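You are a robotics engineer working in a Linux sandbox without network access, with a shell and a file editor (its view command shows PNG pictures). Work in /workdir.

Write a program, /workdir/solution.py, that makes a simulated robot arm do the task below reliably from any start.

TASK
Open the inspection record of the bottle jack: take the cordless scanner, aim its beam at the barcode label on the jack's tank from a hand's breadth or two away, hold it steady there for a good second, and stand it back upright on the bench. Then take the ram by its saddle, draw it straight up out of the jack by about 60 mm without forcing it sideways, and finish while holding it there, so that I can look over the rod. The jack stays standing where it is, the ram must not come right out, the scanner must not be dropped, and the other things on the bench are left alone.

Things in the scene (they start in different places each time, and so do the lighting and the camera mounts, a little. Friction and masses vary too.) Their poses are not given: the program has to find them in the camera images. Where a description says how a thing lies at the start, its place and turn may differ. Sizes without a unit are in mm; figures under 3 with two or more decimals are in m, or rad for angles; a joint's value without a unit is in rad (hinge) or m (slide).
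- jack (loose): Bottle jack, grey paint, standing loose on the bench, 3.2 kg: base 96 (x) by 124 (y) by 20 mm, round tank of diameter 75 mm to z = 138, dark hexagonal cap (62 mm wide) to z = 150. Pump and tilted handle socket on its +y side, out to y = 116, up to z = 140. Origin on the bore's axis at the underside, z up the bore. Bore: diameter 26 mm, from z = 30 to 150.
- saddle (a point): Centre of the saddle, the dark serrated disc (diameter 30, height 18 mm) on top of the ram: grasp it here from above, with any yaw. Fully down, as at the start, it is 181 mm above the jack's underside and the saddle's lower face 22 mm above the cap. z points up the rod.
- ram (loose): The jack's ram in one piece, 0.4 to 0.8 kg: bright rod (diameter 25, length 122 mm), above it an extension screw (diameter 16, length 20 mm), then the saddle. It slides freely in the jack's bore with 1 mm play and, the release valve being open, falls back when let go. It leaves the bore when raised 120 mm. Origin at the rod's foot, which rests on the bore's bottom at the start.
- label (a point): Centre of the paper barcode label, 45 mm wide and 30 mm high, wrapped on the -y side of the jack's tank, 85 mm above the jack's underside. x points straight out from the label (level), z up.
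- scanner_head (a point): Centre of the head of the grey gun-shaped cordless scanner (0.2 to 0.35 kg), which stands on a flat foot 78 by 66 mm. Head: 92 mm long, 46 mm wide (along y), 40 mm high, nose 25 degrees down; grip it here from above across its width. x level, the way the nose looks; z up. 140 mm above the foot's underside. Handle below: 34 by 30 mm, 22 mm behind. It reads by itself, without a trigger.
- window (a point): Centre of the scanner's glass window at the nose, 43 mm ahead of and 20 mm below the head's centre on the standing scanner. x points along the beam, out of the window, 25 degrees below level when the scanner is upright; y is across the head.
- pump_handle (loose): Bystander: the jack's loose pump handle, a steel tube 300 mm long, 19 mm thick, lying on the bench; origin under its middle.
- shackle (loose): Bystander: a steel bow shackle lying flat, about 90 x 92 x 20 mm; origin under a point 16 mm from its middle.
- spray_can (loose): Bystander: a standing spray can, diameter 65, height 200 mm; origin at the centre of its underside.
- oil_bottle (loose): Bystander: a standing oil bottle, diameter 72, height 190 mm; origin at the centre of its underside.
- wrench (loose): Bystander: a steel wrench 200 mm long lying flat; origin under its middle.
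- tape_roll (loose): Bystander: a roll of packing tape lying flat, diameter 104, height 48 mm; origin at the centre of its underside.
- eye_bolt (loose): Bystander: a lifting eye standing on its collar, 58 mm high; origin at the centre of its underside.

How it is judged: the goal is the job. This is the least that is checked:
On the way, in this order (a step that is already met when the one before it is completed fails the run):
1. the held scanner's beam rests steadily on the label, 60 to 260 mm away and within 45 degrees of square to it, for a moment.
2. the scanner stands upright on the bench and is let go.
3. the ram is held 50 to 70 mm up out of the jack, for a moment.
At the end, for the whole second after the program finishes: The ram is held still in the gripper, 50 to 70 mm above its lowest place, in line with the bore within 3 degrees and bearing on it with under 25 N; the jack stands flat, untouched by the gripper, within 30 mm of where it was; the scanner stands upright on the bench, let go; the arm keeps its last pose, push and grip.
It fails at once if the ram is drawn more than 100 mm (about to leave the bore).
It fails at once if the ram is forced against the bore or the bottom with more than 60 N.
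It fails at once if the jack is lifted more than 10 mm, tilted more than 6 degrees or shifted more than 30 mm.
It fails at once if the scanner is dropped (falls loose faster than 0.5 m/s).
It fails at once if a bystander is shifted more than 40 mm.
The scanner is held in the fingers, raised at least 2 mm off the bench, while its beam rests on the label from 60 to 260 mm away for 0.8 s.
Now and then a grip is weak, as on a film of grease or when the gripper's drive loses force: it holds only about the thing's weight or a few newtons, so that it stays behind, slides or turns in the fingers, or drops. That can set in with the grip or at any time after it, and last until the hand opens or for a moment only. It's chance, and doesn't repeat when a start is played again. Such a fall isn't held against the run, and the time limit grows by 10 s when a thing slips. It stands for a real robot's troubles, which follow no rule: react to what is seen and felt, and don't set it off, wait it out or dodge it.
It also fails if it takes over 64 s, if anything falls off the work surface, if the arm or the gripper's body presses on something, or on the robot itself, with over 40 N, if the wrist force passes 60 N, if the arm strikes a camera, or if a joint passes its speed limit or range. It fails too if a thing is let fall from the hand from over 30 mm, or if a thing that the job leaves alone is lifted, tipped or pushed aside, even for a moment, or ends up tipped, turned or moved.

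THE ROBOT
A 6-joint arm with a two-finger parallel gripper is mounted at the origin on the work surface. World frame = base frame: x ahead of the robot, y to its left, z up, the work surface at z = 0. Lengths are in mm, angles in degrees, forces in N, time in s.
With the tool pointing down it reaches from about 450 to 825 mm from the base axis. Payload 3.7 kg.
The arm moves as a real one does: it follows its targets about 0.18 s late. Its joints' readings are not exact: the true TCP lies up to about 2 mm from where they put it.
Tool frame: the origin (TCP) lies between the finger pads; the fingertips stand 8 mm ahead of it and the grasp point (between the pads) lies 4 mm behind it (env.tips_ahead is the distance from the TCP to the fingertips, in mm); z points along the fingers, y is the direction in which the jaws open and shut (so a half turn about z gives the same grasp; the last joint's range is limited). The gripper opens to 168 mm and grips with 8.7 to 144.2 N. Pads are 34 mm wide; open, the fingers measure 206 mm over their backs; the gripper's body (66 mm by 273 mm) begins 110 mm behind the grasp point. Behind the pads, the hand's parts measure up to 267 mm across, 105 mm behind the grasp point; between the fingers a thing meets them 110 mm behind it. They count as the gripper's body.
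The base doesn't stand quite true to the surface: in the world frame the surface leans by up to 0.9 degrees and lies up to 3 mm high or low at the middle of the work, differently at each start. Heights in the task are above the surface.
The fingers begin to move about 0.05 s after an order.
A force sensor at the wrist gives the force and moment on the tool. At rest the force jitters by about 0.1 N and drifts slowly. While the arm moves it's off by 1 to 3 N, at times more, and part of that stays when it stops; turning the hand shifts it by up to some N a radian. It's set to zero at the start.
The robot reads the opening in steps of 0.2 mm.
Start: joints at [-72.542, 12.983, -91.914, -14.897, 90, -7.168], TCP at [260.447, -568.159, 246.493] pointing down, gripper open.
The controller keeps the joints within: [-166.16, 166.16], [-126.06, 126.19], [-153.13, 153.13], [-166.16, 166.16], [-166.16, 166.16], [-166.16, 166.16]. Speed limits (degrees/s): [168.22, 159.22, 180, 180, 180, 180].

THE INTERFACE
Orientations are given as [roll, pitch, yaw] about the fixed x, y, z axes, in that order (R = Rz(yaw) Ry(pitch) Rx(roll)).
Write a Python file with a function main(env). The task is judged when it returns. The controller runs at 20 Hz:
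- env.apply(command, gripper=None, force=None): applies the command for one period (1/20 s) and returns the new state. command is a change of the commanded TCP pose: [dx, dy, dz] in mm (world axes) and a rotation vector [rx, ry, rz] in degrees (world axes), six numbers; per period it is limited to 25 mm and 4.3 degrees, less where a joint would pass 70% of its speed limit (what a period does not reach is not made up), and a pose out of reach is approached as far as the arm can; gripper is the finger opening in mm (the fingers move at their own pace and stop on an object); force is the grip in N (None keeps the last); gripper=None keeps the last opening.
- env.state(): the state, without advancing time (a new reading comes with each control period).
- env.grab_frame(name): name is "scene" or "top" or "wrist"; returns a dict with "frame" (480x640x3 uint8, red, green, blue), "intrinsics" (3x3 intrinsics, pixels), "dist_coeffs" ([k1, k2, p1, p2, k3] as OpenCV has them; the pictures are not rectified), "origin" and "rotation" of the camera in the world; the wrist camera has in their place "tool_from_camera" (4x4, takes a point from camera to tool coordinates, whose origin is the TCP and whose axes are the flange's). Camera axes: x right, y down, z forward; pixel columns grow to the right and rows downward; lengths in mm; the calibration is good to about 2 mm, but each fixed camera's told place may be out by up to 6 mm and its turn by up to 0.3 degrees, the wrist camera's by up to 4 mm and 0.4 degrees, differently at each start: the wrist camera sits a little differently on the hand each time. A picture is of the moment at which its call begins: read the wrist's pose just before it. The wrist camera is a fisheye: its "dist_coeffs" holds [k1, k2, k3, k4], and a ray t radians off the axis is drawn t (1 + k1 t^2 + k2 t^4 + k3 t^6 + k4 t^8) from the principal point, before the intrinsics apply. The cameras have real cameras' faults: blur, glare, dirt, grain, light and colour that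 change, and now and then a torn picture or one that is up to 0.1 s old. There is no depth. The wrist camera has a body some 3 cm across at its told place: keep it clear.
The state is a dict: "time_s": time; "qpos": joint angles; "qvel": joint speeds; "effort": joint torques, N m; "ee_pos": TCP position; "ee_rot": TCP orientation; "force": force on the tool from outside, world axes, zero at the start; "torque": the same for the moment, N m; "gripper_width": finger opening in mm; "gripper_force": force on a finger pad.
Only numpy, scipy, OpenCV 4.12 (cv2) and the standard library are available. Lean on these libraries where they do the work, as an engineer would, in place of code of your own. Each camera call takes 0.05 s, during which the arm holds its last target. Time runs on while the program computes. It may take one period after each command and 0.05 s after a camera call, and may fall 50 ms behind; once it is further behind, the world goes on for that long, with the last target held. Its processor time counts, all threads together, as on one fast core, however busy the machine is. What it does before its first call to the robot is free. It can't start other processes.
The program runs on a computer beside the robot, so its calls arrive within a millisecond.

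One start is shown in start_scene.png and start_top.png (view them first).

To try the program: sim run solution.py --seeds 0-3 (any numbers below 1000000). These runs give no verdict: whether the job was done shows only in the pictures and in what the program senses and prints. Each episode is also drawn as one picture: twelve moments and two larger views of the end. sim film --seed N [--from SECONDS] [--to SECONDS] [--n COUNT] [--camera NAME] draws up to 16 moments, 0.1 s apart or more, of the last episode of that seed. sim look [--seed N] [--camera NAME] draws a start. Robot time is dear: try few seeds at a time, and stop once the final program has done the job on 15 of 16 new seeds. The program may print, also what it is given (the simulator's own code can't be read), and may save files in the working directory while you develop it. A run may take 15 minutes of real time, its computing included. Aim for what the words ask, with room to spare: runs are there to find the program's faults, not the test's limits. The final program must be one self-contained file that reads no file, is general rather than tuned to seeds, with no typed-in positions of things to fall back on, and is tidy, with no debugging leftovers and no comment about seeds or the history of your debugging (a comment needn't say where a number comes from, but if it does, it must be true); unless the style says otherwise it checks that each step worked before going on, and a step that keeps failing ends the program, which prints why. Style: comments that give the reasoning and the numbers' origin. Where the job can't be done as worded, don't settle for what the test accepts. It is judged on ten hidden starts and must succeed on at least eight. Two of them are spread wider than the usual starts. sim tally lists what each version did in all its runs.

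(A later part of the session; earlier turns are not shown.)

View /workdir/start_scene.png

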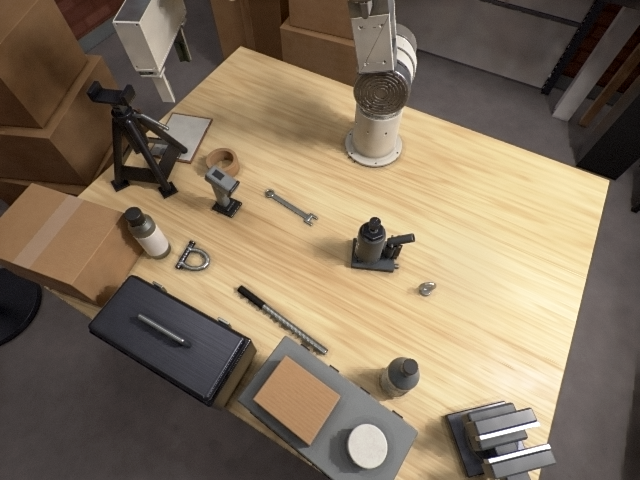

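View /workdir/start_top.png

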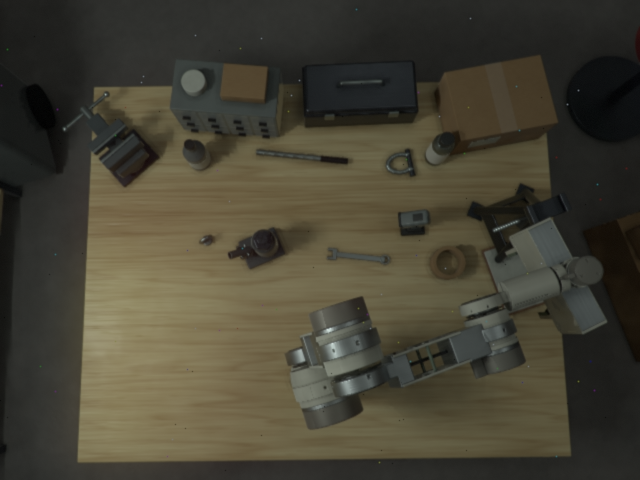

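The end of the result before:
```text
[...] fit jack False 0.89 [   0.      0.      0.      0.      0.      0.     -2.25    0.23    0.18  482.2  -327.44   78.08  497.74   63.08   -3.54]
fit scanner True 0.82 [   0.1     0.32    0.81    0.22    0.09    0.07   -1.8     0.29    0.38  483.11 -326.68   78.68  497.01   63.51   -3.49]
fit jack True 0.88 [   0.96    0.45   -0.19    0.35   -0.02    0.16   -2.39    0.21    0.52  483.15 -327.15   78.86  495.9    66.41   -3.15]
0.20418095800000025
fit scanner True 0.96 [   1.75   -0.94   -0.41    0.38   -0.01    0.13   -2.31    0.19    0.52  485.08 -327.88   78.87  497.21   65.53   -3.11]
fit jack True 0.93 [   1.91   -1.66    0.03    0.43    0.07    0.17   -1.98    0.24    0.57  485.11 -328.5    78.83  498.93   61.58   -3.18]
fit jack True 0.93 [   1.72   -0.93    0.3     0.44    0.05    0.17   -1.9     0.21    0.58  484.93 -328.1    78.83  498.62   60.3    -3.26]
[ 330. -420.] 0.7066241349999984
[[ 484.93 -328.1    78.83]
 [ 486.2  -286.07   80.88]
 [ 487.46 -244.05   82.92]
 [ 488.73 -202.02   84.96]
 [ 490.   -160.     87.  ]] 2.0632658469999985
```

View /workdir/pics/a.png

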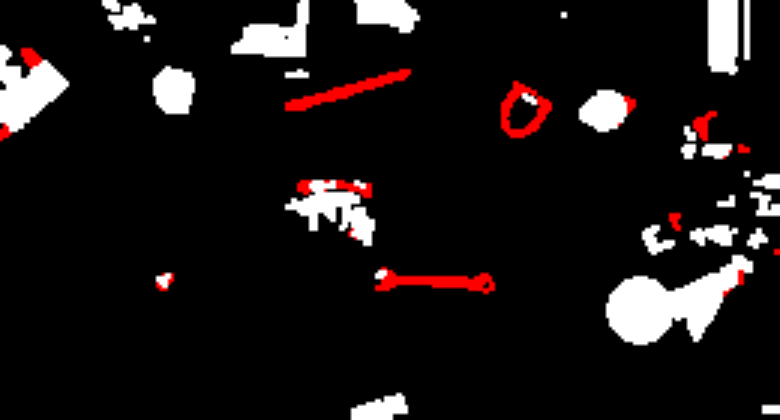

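```bash
cd /workdir; export OMP_NUM_THREADS=1; sim run dev.py --seeds 1 > o.txt; cat o.txt | cut -c1-190
```

```text
seed 1: stopped at 27.95 s: the program stopped with an error, or used up its computing time (27.95 s, 1.45 s of it while the program computed)
  peaks (forces smoothed over 0.04 s; joint_speed as a share of its limit): {'wrist_N': 8.23, 'joint_speed': 0.27}
  printed:
    1.29 {'scanner': array([   0.62,  605.  , -215.  ,  100.  ]), 'jack': array([  0.65, 445.  ,  70.  ,  40.  ])}
    1.29 fit scanner False 0.89 [   0.      0.      0.      0.      0.      0.     -0.66   -0.04    0.59  608.05 -221.64   92.73    0.      0.      0.  ]
    1.29 fit scanner False 0.89 [   0.      0.      0.      0.      0.      0.     -1.48    0.06    0.34  606.04 -220.54   92.91    0.      0.      0.  ]
    1.29 fit jack False 0.95 [   0.      0.      0.      0.      0.      0.     -2.38    0.      0.46  605.28 -220.93   92.94  445.11   65.69   40.58]
    1.34 fit jack False 0.87 [   0.      0.      0.      0.      0.      0.     -2.94    0.03    0.4   605.6  -220.92   92.94  443.63   67.54   40.41]
    4.29 fit scanner True 0.97 [  -0.4    -0.25    0.79    0.21   -0.14   -0.02   -2.36   -0.04    0.6   603.68 -222.56   93.13  443.05   67.3    40.47]
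    4.29 fit jack True 0.83 [  -0.08   -1.38    0.96    0.27   -0.12    0.01   -2.17   -0.02    0.6   604.76 -223.25   93.14  438.42   70.15   40.46]
    6.53 fit scanner True 0.95 [   0.56   -1.2     1.09    0.24   -0.14   -0.     -2.11   -0.04    0.65  604.13 -223.73   93.07  437.8    69.79   40.47]
    8.12 before [-0.1 -0.2  0.1] [ 0.01 -0.04 -0.01]
    8.93 gripped 46.031000000000006 [-0.8 -0.1 -0. ]
    9.05 route [[ 604. -224.   93.]
     [ 558. -202.  100.]
     [ 513. -130.  106.]] [ 1.  5.  8. 12. 16. 19. 22. 25. 27. 30. 33. 37. 37. 32. 28. 23. 19. 13.  6.  0.  2.  4.  0.  1.  1.] 1.09375
    9.15 w 0.91 [ 0.3 -0.1 -1. ] [-0.1 -0.1 -0. ] 46.031000000000006 29.8 [-0.8  0.  -0. ] [ 0.05 -0.07 -0.02]
    9.25 w 0.91 [ 0.4 -0.2 -1.5] [-0.1 -0.1 -0.1] 46.031000000000006 29.8 [-0.7 -0.  -0.1] [ 0.06 -0.06 -0.01]
    9.35 w 0.91 [ 0.4 -0.1 -1.6] [-0.1 -0.1 -0.2] 46.031000000000006 29.9 [-0.4  0.3 -3.8] [ 0.02  0.01 -0.02]
    9.45 w 0.9 [ 0.6 -0.1 -1.9] [-0.1 -0.2 -0.2] 46.031000000000006 29.9 [-1.4  0.3 -5.1] [ 0.05  0.07 -0.01]
    9.55 w 0.91 [ 0.4 -0.1 -1.6] [-0.1 -0.2 -0.3] 46.031000000000006 29.9 [-1.  -0.1 -3.9] [ 0.02  0.01 -0.02]
    9.65 w 0.9 [ 0.5 -0.1 -1.8] [-0.1 -0.2 -0.3] 46.031000000000006 29.9 [-1.   0.5 -1.8] [ 0.03  0.01 -0.01]
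    9.75 w 0.93 [ 0.5 -0.1 -1.8] [-0.1 -0.2 -0.3] 46.031000000000006 29.9 [-0.2 -0.3 -1.7] [ 0.02  0.01 -0.01]
    9.85 w 0.94 [ 0.5 -0.2 -1.9] [-0.1 -0.2 -0.2] 46.031000000000006 29.9 [-0.7 -0.4 -2.1] [ 0.03 -0.01 -0.02]
    9.95 w 0.92 [ 0.5 -0.1 -1.7] [-0.1 -0.2 -0.3] 46.031000000000006 29.9 [-0.2 -0.6 -2.9] [-0.   -0.08 -0.02]
    10.05 w 0.92 [ 0.3 -0.1 -1.2] [-0.1 -0.1 -0.3] 46.031000000000006 29.9 [ 0.6  0.1 -3.9] [ 0.03 -0.04 -0.01]
    10.15 w 0.9 [ 0.2 -0.1 -1. ] [-0.1 -0.1 -0.3] 46.031000000000006 29.9 [ 0.9 -0.4 -4. ] [ 0.02  0.04 -0.  ]
    10.25 w 0.92 [ 0.3 -0.1 -1.1] [-0.1 -0.1 -0.3] 46.031000000000006 29.9 [-0.9  0.  -2. ] [ 0.01  0.09 -0.02]
    10.35 w 0.91 [ 0.3 -0.1 -1. ] [-0.2 -0.1 -0.3] 46.031000000000006 29.9 [ 0.7 -1.7 -3.1] [ 0.04  0.15 -0.02]
    10.45 w 0.93 [ 0.3 -0.1 -1. ] [-0.2 -0.1 -0.3] 46.031000000000006 29.9 [-0.6 -0.1 -3.8] [ 0.06  0.15 -0.01]
    10.55 w 0.93 [ 0.3 -0.1 -1.2] [-0.2 -0.2 -0.3] 46.031000000000006 29.9 [-0.1 -0.  -4. ] [0.13 0.13 0.  ]
    10.65 w 0.93 [ 0.3 -0.1 -1.2] [-0.2 -0.2 -0.3] 46.031000000000006 29.9 [ 0.6  0.4 -3.7] [0.13 0.13 0.01]
    10.75 w 0.9 [ 0.4 -0.1 -1.5] [-0.1 -0.2 -0.3] 46.031000000000006 29.9 [-1.2  0.  -2.5] [ 0.13  0.13 -0.  ]
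    10.85 w 0.87 [ 0.4 -0.2 -1.7] [-0.1 -0.2 -0.2] 46.031000000000006 29.9 [-2.1  2.3 -3.8] [0.17 0.14 0.  ]
    10.95 w 0.89 [ 0.5 -0.2 -1.7] [-0.1 -0.2 -0.2] 46.031000000000006 29.9 [-0.9  1.6 -2.2] [0.2  0.12 0.01]
    11.05 w 0.89 [ 0.4 -0.1 -1.6] [-0.1 -0.2 -0.2] 46.031000000000006 29.9 [-0.7  0.3 -2.6] [ 0.19  0.08 -0.01]
    11.15 w 0.89 [ 0.5 -0.1 -1.8] [-0.1 -0.2 -0.2] 46.031000000000006 29.9 [-0.6  0.4 -2.7] [0.12 0.04 0.01]
    11.25 w 0.9 [ 0.5 -0.1 -1.7] [-0.1 -0.2 -0.2] 46.031000000000006 29.9 [-0.2  0.1 -3.1] [0.05 0.02 0.  ]
    11.35 w 0.89 [ 0.5 -0.1 -1.7] [-0.1 -0.2 -0.2] 46.031000000000006 29.9 [-0.4 -0.1 -3.3] [ 0.01  0.01 -0.  ]
    11.45 w 0.91 [ 0.4 -0.1 -1.3] [-0.1 -0.1 -0.1] 46.031000000000006 29.9 [ 0.  -0.2 -3.2] [ 0.05  0.   -0.02]
    11.55 w 0.89 [ 0.4 -0.1 -1.5] [-0.1 -0.1 -0.2] 46.031000000000006 29.9 [-0.1 -0.3 -3.1] [ 0.02  0.01 -0.01]
    11.65 w 0.9 [ 0.5 -0.1 -1.6] [-0.1 -0.2 -0.2] 46.031000000000006 29.9 [-0.2 -0.1 -3. ] [ 0.04  0.01 -0.02]
    11.75 w 0.89 [ 0.5 -0.1 -1.6] [-0.1 -0.2 -0.2] 46.031000000000006 29.9 [-0.2 -0.3 -3.1] [ 0.04  0.02 -0.  ]
    11.85 w 0.89 [ 0.5 -0.1 -1.8] [-0.1 -0.2 -0.2] 46.031000000000006 29.9 [-0.1 -0.3 -3.2] [ 0.02  0.01 -0.02]
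    11.95 w 0.89 [ 0.5 -0.1 -1.7] [-0.1 -0.2 -0.2] 46.031000000000006 29.9 [-0.2 -0.1 -3. ] [0.03 0.02 0.  ]
    12.05 w 0.89 [ 0.5 -0.1 -1.7] [-0.1 -0.2 -0.2] 46.031000000000006 29.9 [ 0.  -0.5 -3.3] [ 0.04  0.03 -0.  ]
    12.15 w 0.9 [ 0.5 -0.1 -1.7] [-0.1 -0.2 -0.2] 46.031000000000006 29.9 [-0.1 -0.2 -3.2] [ 0.03  0.03 -0.  ]
    12.25 w 0.9 [ 0.4 -0.1 -1.5] [-0.1 -0.1 -0.1] 46.031000000000006 29.9 [-0.1 -0.1 -3.3] [ 0.04  0.   -0.  ]
    12.35 w 0.89 [ 0.4 -0.2 -1.5] [-0.1 -0.1 -0.1] 46.031000000000006 29.9 [-0.1 -0.  -3.1] [0.03 0.01 0.  ]
    12.45 w 0.89 [ 0.4 -0.2 -1.6] [-0.1 -0.2 -0.1] 46.031000000000006 29.9 [-0.1 -0.4 -3.1] [0.03 0.02 0.  ]
    12.55 w 0.9 [ 0.5 -0.2 -1.8] [-0.1 -0.2 -0.1] 46.031000000000006 29.9 [-0.  -0.2 -3.2] [0.03 0.01 0.02]
    12.65 w 0.89 [ 0.5 -0.1 -1.7] [-0.1 -0.2 -0.2] 46.031000000000006 29.9 [-0.1 -0.3 -3. ] [ 0.02 -0.01  0.01]
    12.75 w 0.89 [ 0.5 -0.1 -1.7] [-0.1 -0.2 -0.2] 46.031000000000006 29.9 [-0.1 -0.2 -3. ] [0.03 0.01 0.  ]
    12.85 w 0.89 [ 0.5 -0.1 -1.7] [-0.1 -0.2 -0.2] 46.031000000000006 29.9 [ 0.  -0.2 -3. ] [ 0.04  0.01 -0.01]
    12.95 w 0.89 [ 0.5 -0.1 -1.6] [-0.1 -0.2 -0.2] 46.031000000000006 29.9 [-0.  -0.1 -3. ] [ 0.03  0.02 -0.01]
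    13.05 w 0.89 [ 0.5 -0.1 -1.8] [-0.1 -0.2 -0.2] 46.031000000000006 29.9 [-0.1 -0.4 -3.1] [ 0.04  0.   -0.01]
    13.15 w 0.89 [ 0.5 -0.1 -1.8] [-0.1 -0.2 -0.2] 46.031000000000006 29.9 [-0.  -0.4 -3.1] [ 0.03  0.01 -0.01]
    13.25 w 0.89 [ 0.5 -0.1 -1.8] [-0.1 -0.2 -0.2] 46.031000000000006 29.9 [-0.6  0.  -3.2] [0.08 0.06 0.  ]
    13.35 w 0.89 [ 0.4 -0.1 -1.6] [-0.1 -0.2 -0.2] 46.031000000000006 29.9 [ 0.1  1.4 -2.4] [ 0.11  0.05 -0.01]
    13.45 w 0.91 [ 0.5 -0.2 -1.7] [-0.1 -0.2 -0.2] 46.031000000000006 29.9 [-0.2 -0.1 -2.6] [ 0.05 -0.01 -0.01]
    13.55 w 0.91 [ 0.3 -0.1 -1.3] [-0.2 -0.2 -0.1] 46.031000000000006 29.9 [-0.8 -0.3 -2.6] [-0.03 -0.01 -0.  ]
    13.65 w 0.88 [ 0.5 -0.2 -1.9] [-0.1 -0.2 -0.1] 46.031000000000006 29.9 [-0.2 -2.  -3.2] [-0.11 -0.04 -0.01]
    13.75 w 0.89 [ 0.5 -0.2 -1.8] [-0.1 -0.2 -0.2] 46.031000000000006 29.9 [-0.1 -1.4 -4.1] [-0.09 -0.06 -0.  ]
    13.85 w 0.92 [ 0.5 -0.1 -1.6] [-0.1 -0.2 -0.2] 46.031000000000006 29.9 [ 0.5 -2.4 -3. ] [-0.1  -0.07 -0.  ]
    13.95 w 0.93 [ 0.4 -0.1 -1.4] [-0.1 -0.2 -0.3] 46.031000000000006 29.9 [ 0.9 -1.4 -2.3] [-0.11 -0.07 -0.  ]
    14.05 w 0.91 [ 0.5 -0.1 -1.4] [-0.1 -0.2 -0.3] 46.031000000000006 29.9 [ 0.  -1.8 -2.4] [-0.11 -0.08 -0.  ]
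    14.15 w 0.91 [ 0.4 -0.1 -1.3] [-0.1 -0.2 -0.3] 46.031000000000006 29.8 [ 0.6 -0.3 -2. ] [-0.05 -0.13 -0.01]
    14.25 w 0.91 [ 0.4 -0.1 -1.5] [-0.1 -0.2 -0.3] 46.031000000000006 29.8 [ 1.1 -1.4 -1.4] [-0.1  -0.17 -0.01]
    14.35 w 0.91 [ 0.2 -0.1 -1. ] [-0.1 -0.1 -0.3] 46.031000000000006 29.8 [ 0.5 -0.9 -3.4] [-0.06 -0.15 -0.02]
    14.45 w 0.94 [ 0.3 -0.1 -1. ] [-0.1 -0.1 -0.4] 46.031000000000006 29.9 [-0.2 -0.1 -3.1] [ 0.03 -0.07 -0.01]
    14.55 w 0.92 [ 0.4 -0.1 -1.4] [-0.1 -0.2 -0.3] 46.031000000000006 29.9 [-0.7  0.4 -3.4] [ 0.03 -0.03 -0.01]
    14.65 w 0.91 [ 0.4 -0.1 -1.4] [-0.1 -0.1 -0.3] 46.031000000000006 29.9 [-0.1  0.1 -2.5] [ 0.02 -0.02 -0.  ]
    14.75 w 0.91 [ 0.4 -0.1 -1.6] [-0.1 -0.2 -0.3] 46.031000000000006 29.8 [ 0.5 -0.5 -2. ] [ 0.01 -0.06 -0.  ]
    14.85 w 0.89 [ 0.5 -0.1 -1.9] [-0.1 -0.2 -0.3] 46.031000000000006 29.9 [ 0.1 -0.5 -3.3] [ 0.03 -0.01 -0.01]
    14.95 w 0.92 [ 0.6 -0.2 -2.1] [-0.1 -0.2 -0.3] 46.031000000000006 29.9 [-0.4 -0.7 -3.9] [ 0.05 -0.   -0.01]
    15.4 down [ 0.2 -0.2  5.8] [0.2 0.  0.1]
    15.45 down [ 0.2 -0.2  5.7] [ 0.1 -0.2  0.1]
    15.5 down [ 0.3 -0.2  5.8] [ 0.1 -0.1  0. ]
    15.55 down [ 0.3 -0.2  5.7] [ 0.  -0.1  0.2]
    15.6 down [ 0.3 -0.2  5.5] [-0.1 -0.2  0.1]
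    15.65 down [ 0.3 -0.2  5.2] [-0.1 -0.  -0.1]
    15.7 down [ 0.2 -0.2  4.7] [-0.1 -0.4 -0.3]
    15.75 down [ 0.2 -0.1  4.3] [-0.2  0.4 -0.4]
    15.8 down [ 0.1 -0.2  3.9] [ 0.1  0.1 -0.4]
    15.85 down [ 0.1 -0.1  3.5] [-0.   0.2  0.2]
    Traceback (most recent call last):
      File "/workdir/dev.py", line 650, in main
        fn = 'data/r_%d.pkl' % (time.time() * 1000 % 1e8); pickle.dump(r.ev, open(fn, 'wb')); print('REC', fn)
                                                           ~~~~~~~~~~~^^^^^^^^^^^^^^^^^^^^^^
    OSError: [Errno 27] File too large
    15.9 down [ 0.1 -0.1  3.2] [ 0.   0.1 -0.2]
    15.95 down [ 0.1 -0.1  2.9] [-0.1 -0.   0.1]
    16.0 down [ 0.2 -0.1  2.7] [-0.  -0.2  0.1]
    16.05 down [ 0.1 -0.1  2.3] [-0.2  0.  -0. ]
    16.1 down [ 0.1 -0.1  2. ] [-0.2 -0.1  0.1]
    16.15 down [ 0.1 -0.1  1.7] [0.  0.1 0.1]
    16.2 down [ 0.1 -0.1  1.4] [-0.4  0.1  0.1]
    16.25 down [ 0.2 -0.2  1.3] [-1.6  0.3  4.6]
    16.5 [-1.9   0.84  7.44]
    18.05 fit scanner True 0.96 [   0.88   -1.04    1.06    0.25   -0.14   -0.01   -2.14   -0.01    0.66  604.01 -224.04   93.05  437.64   69.6    40.47]
    20.45 fit jack True 0.88 [   0.77   -0.96    1.15    0.28   -0.14   -0.02   -2.09   -0.02    0.67  604.08 -224.09   93.07  438.29   68.91   40.46]
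    21.55 fit jack True 0.87 [   0.65   -1.24    1.45    0.29   -0.13    0.04   -1.87    0.01    0.7   604.13 -224.24   93.03  439.57   67.47   40.4 ]
    23.2 c 44.103 0.0 [ 0.2 -0.1 -0.1] [ 0.03 -0.03  0.03] [-0.1  0.1  0.3]
    23.25 c 44.103 0.0 [ 0.1  0.2 -0.1] [ 0.01 -0.05  0.05] [-0.1  0.1  0.3]
    23.3 c 40.97 0.0 [ 0.2 -0.1 -0. ] [ 0.01 -0.05  0.04] [-0.1  0.1  0.4]
    23.35 c 38.559999999999995 0.0 [ 0.   0.1 -0.1] [ 0.01 -0.03  0.02] [-0.1  0.1  0.3]
    23.4 c 37.355 0.0 [ 0.2  0.2 -0. ] [ 0.01 -0.03  0.03] [-0.1  0.1  0.4]
    23.45 c 36.391 0.0 [ 0.1 -0.1 -0.1] [ 0.01 -0.05  0.03] [-0.1  0.2  0.4]
    23.5 c 35.668 0.0 [-0.   0.2 -0.1] [-0.03 -0.06  0.02] [-0.1  0.1  0.4]
    23.55 c 34.94500000000001 0.1 [ 0.3  0.2 -0.5] [-0.05 -0.06  0.02] [-0.1  0.2  0.4]
    23.6 c 34.222 0.4 [ 0.2  0.9 -0.6] [-0.23 -0.04  0.04] [-0.1  0.2  0.4]
    23.65 c 33.499 0.9 [-0.2  2.2 -0.4] [-0.5  -0.03  0.03] [-0.1  0.5  0.4]
    23.7 c 32.775999999999996 1.7 [0.2 3.5 0. ] [-0.94 -0.04  0.03] [-0.1  0.8  0.4]
    23.75 c 32.053 2.6 [0.1 5.5 0.1] [-1.41 -0.01  0.03] [-0.1  1.   0.4]
    23.8 c 31.330000000000005 3.3 [ 0.2  7.  -0.9] [-1.81  0.01  0.03] [-0.1  1.3  0.4]
    23.85 c 30.848 3.6 [ 0.1  7.7 -1.6] [-1.99  0.06  0.04] [-0.1  1.5  0.4]
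    23.9 c 30.125 3.9 [-0.3  8.3 -1.8] [-2.14  0.12  0.05] [-0.   1.8  0.3]
    23.95 c 29.643 10.0 [-0.8  5.6 -1.7] [-1.58  0.26  0.05] [0.  2.  0.3]
    24.0 c 29.643 10.0 [-0.8  4.5 -2.7] [-1.31  0.27  0.04] [-0.   2.   0.4]
    24.05 c 29.643 10.0 [-1.1  4.2 -3.2] [-1.15  0.31  0.04] [0.  2.1 0.4]
    24.1 c 29.643 18.0 [-1.4  4.6 -4.4] [-1.23  0.36  0.06] [0.  2.  0.4]
    24.15 c 29.402 26.0 [ 0.5  4.5 -2.4] [-1.2  -0.11  0.03] [-0.   2.   0.5]
    24.2 c 29.160999999999998 34.0 [ 0.5  4.4 -3.1] [-1.2  -0.13  0.04] [-0.   2.   0.5]
    24.25 c 29.160999999999998 39.0 [ 0.8  4.3 -3.2] [-1.17 -0.18  0.05] [-0.1  2.1  0.6]
    24.3 c 29.160999999999998 39.0 [ 1.1  4.1 -2.3] [-1.12 -0.22  0.05] [-0.1  2.1  0.6]
    24.35 c 29.160999999999998 39.0 [ 0.9  3.9 -1.9] [-1.06 -0.21  0.03] [-0.1  2.   0.6]
    24.4 c 29.160999999999998 39.0 [ 1.   3.3 -0.9] [-0.97 -0.23  0.03] [-0.1  2.1  0.6]
    24.45 c 29.160999999999998 39.0 [ 0.8  2.9 -0.7] [-0.86 -0.2   0.04] [-0.1  2.1  0.5]
    24.55 c 29.160999999999998 39.0 [ 0.7  2.5 -0.2] [-0.75 -0.16  0.03] [-0.2  2.1  0.6]
    24.65 c 29.160999999999998 39.0 [ 0.3  1.7 -0.1] [-0.55 -0.08  0.05] [-0.1  2.2  0.5]
    24.75 c 29.160999999999998 39.0 [3.  2.3 3.7] [-0.8  -0.77  0.03] [-0.8  2.2  0.5]
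    24.85 c 29.160999999999998 39.0 [0.2 1.5 5.3] [-0.47 -0.05  0.03] [-1.6  2.3 -0.7]
    24.95 c 29.160999999999998 39.0 [0.1 1.9 4.6] [-0.53  0.06  0.04] [-1.   2.3 -3.7]
    25.05 c 29.160999999999998 39.0 [0.5 1.9 3.7] [-0.39  0.03  0.05] [-0.4  2.4 -6.9]
    25.15 c 29.160999999999998 39.0 [0.6 1.4 3.3] [-0.32  0.02  0.05] [-0.2  2.3 -9.6]
    25.25 c 28.92 39.0 [0.3 1.1 3.6] [-0.26  0.03  0.03] [ -0.2   2.4 -12.1]
    25.35 c 28.679 39.0 [0.2 0.7 3.4] [-0.21  0.01  0.02] [ -0.1   2.3 -14.7]
    25.45 c 28.438000000000002 39.0 [-0.1  0.6  3.4] [-0.1  -0.    0.04] [ -0.1   2.4 -17.2]
    25.55 c 27.715 39.0 [0.1 0.6 4.2] [-0.03 -0.02  0.03] [ -0.1   2.4 -19.7]
    25.65 c 19.039 1.4 [ 0.2 -0.2 -3.4] [ 0.04 -0.08  0.03] [  0.6   3.1 -22.9]
    25.75 c 15.424 0.0 [0.6 0.5 0.5] [-0.   -0.04  0.04] [  0.4   2.9 -25.3]
    25.85 c 14.942 0.0 [-0.2  0.2  0.4] [ 0.03 -0.03  0.01] [  0.    2.8 -27.4]
    25.95 c 14.942 0.0 [ 0.5 -0.2  0.3] [ 0.   -0.05  0.04] [  0.    2.8 -29.8]
    26.05 c 14.942 0.0 [-0.1  0.1 -0.2] [ 0.02 -0.02  0.02] [ -0.    2.7 -32.3]
    26.15 c 14.942 0.0 [0.8 0.2 0.1] [ 0.   -0.03  0.03] [ -0.    2.7 -34.7]
    26.25 c 14.942 0.0 [ 0.4 -0.1  0.3] [ 0.01 -0.05  0.03] [ -0.1   2.7 -37.2]
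    26.35 c 14.942 0.0 [0.3 0.4 0.2] [ 0.01 -0.03  0.03] [ -0.    2.7 -39.7]
    26.45 c 14.942 0.0 [0.  0.4 0.5] [ 0.02 -0.04  0.04] [ -0.1   2.7 -42.2]
    26.55 c 14.942 0.0 [0.2 0.1 0.8] [ 0.01 -0.02  0.03] [ -0.    2.7 -44.8]
    26.65 c 14.942 0.0 [ 0.  -0.1  0.5] [ 0.01 -0.04  0.04] [ -0.    2.7 -47.2]
    26.75 c 14.942 0.0 [-0.4  0.3  0.2] [ 0.03 -0.04  0.05] [ -0.    2.7 -49.7]
    26.85 c 14.942 0.0 [-0.4  0.6 -0.2] [-0.01 -0.02  0.05] [ -0.1   2.7 -52.2]
    26.95 c 14.942 0.0 [-0.2 -0.1 -0.7] [ 0.01 -0.04  0.04] [ -0.1   2.7 -54.7]
    27.05 c 14.942 0.0 [ 0.2  0.2 -0.3] [-0.   -0.03  0.02] [ -0.    2.7 -57.2]
    27.15 c 14.942 0.0 [ 0.1  0.4 -0.3] [ 0.01 -0.06  0.03] [  0.2   2.7 -59.1]
    27.25 c 14.942 0.0 [0.3 0.4 0. ] [ 0.   -0.04  0.03] [  0.    2.7 -59.5]
    27.35 c 14.942 0.0 [0.2 0.3 0.3] [ 0.01 -0.04  0.02] [ -0.1   2.7 -59.4]
    27.45 c 14.942 0.0 [0.3 0.2 0.2] [ 0.   -0.04  0.03] [ -0.1   2.7 -59.4]
    27.55 c 14.942 0.0 [0.  0.3 0.2] [ 0.02 -0.04  0.02] [ -0.1   2.7 -59.5]
    27.65 c 14.942 0.0 [0.3 0.3 0.3] [ 0.01 -0.03  0.06] [ -0.1   2.7 -59.5]
    27.75 c 14.942 0.0 [0.2 0.4 0.3] [ 0.   -0.04  0.04] [ -0.1   2.7 -59.6]
    27.85 c 14.942 0.0 [0.2 0.3 0.5] [ 0.01 -0.05  0.03] [ -0.    2.7 -59.6]
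seed 1 drawn, picture: /workdir/pics/film_14_1.png
1 run
```

```bash
cd /workdir; rm data/r_*; sim film --seed 1 --from 23 --to 26.5 --n 6 --camera wrist; ulimit -a | grep file
```

View /workdir/pics/film_14_1.png

```text
picture: /workdir/pics/part_0_1.png
core file size              (blocks, -c) 0
file size                   (blocks, -f) unlimited
open files                          (-n) 20000
file locks                          (-x) unlimited
```

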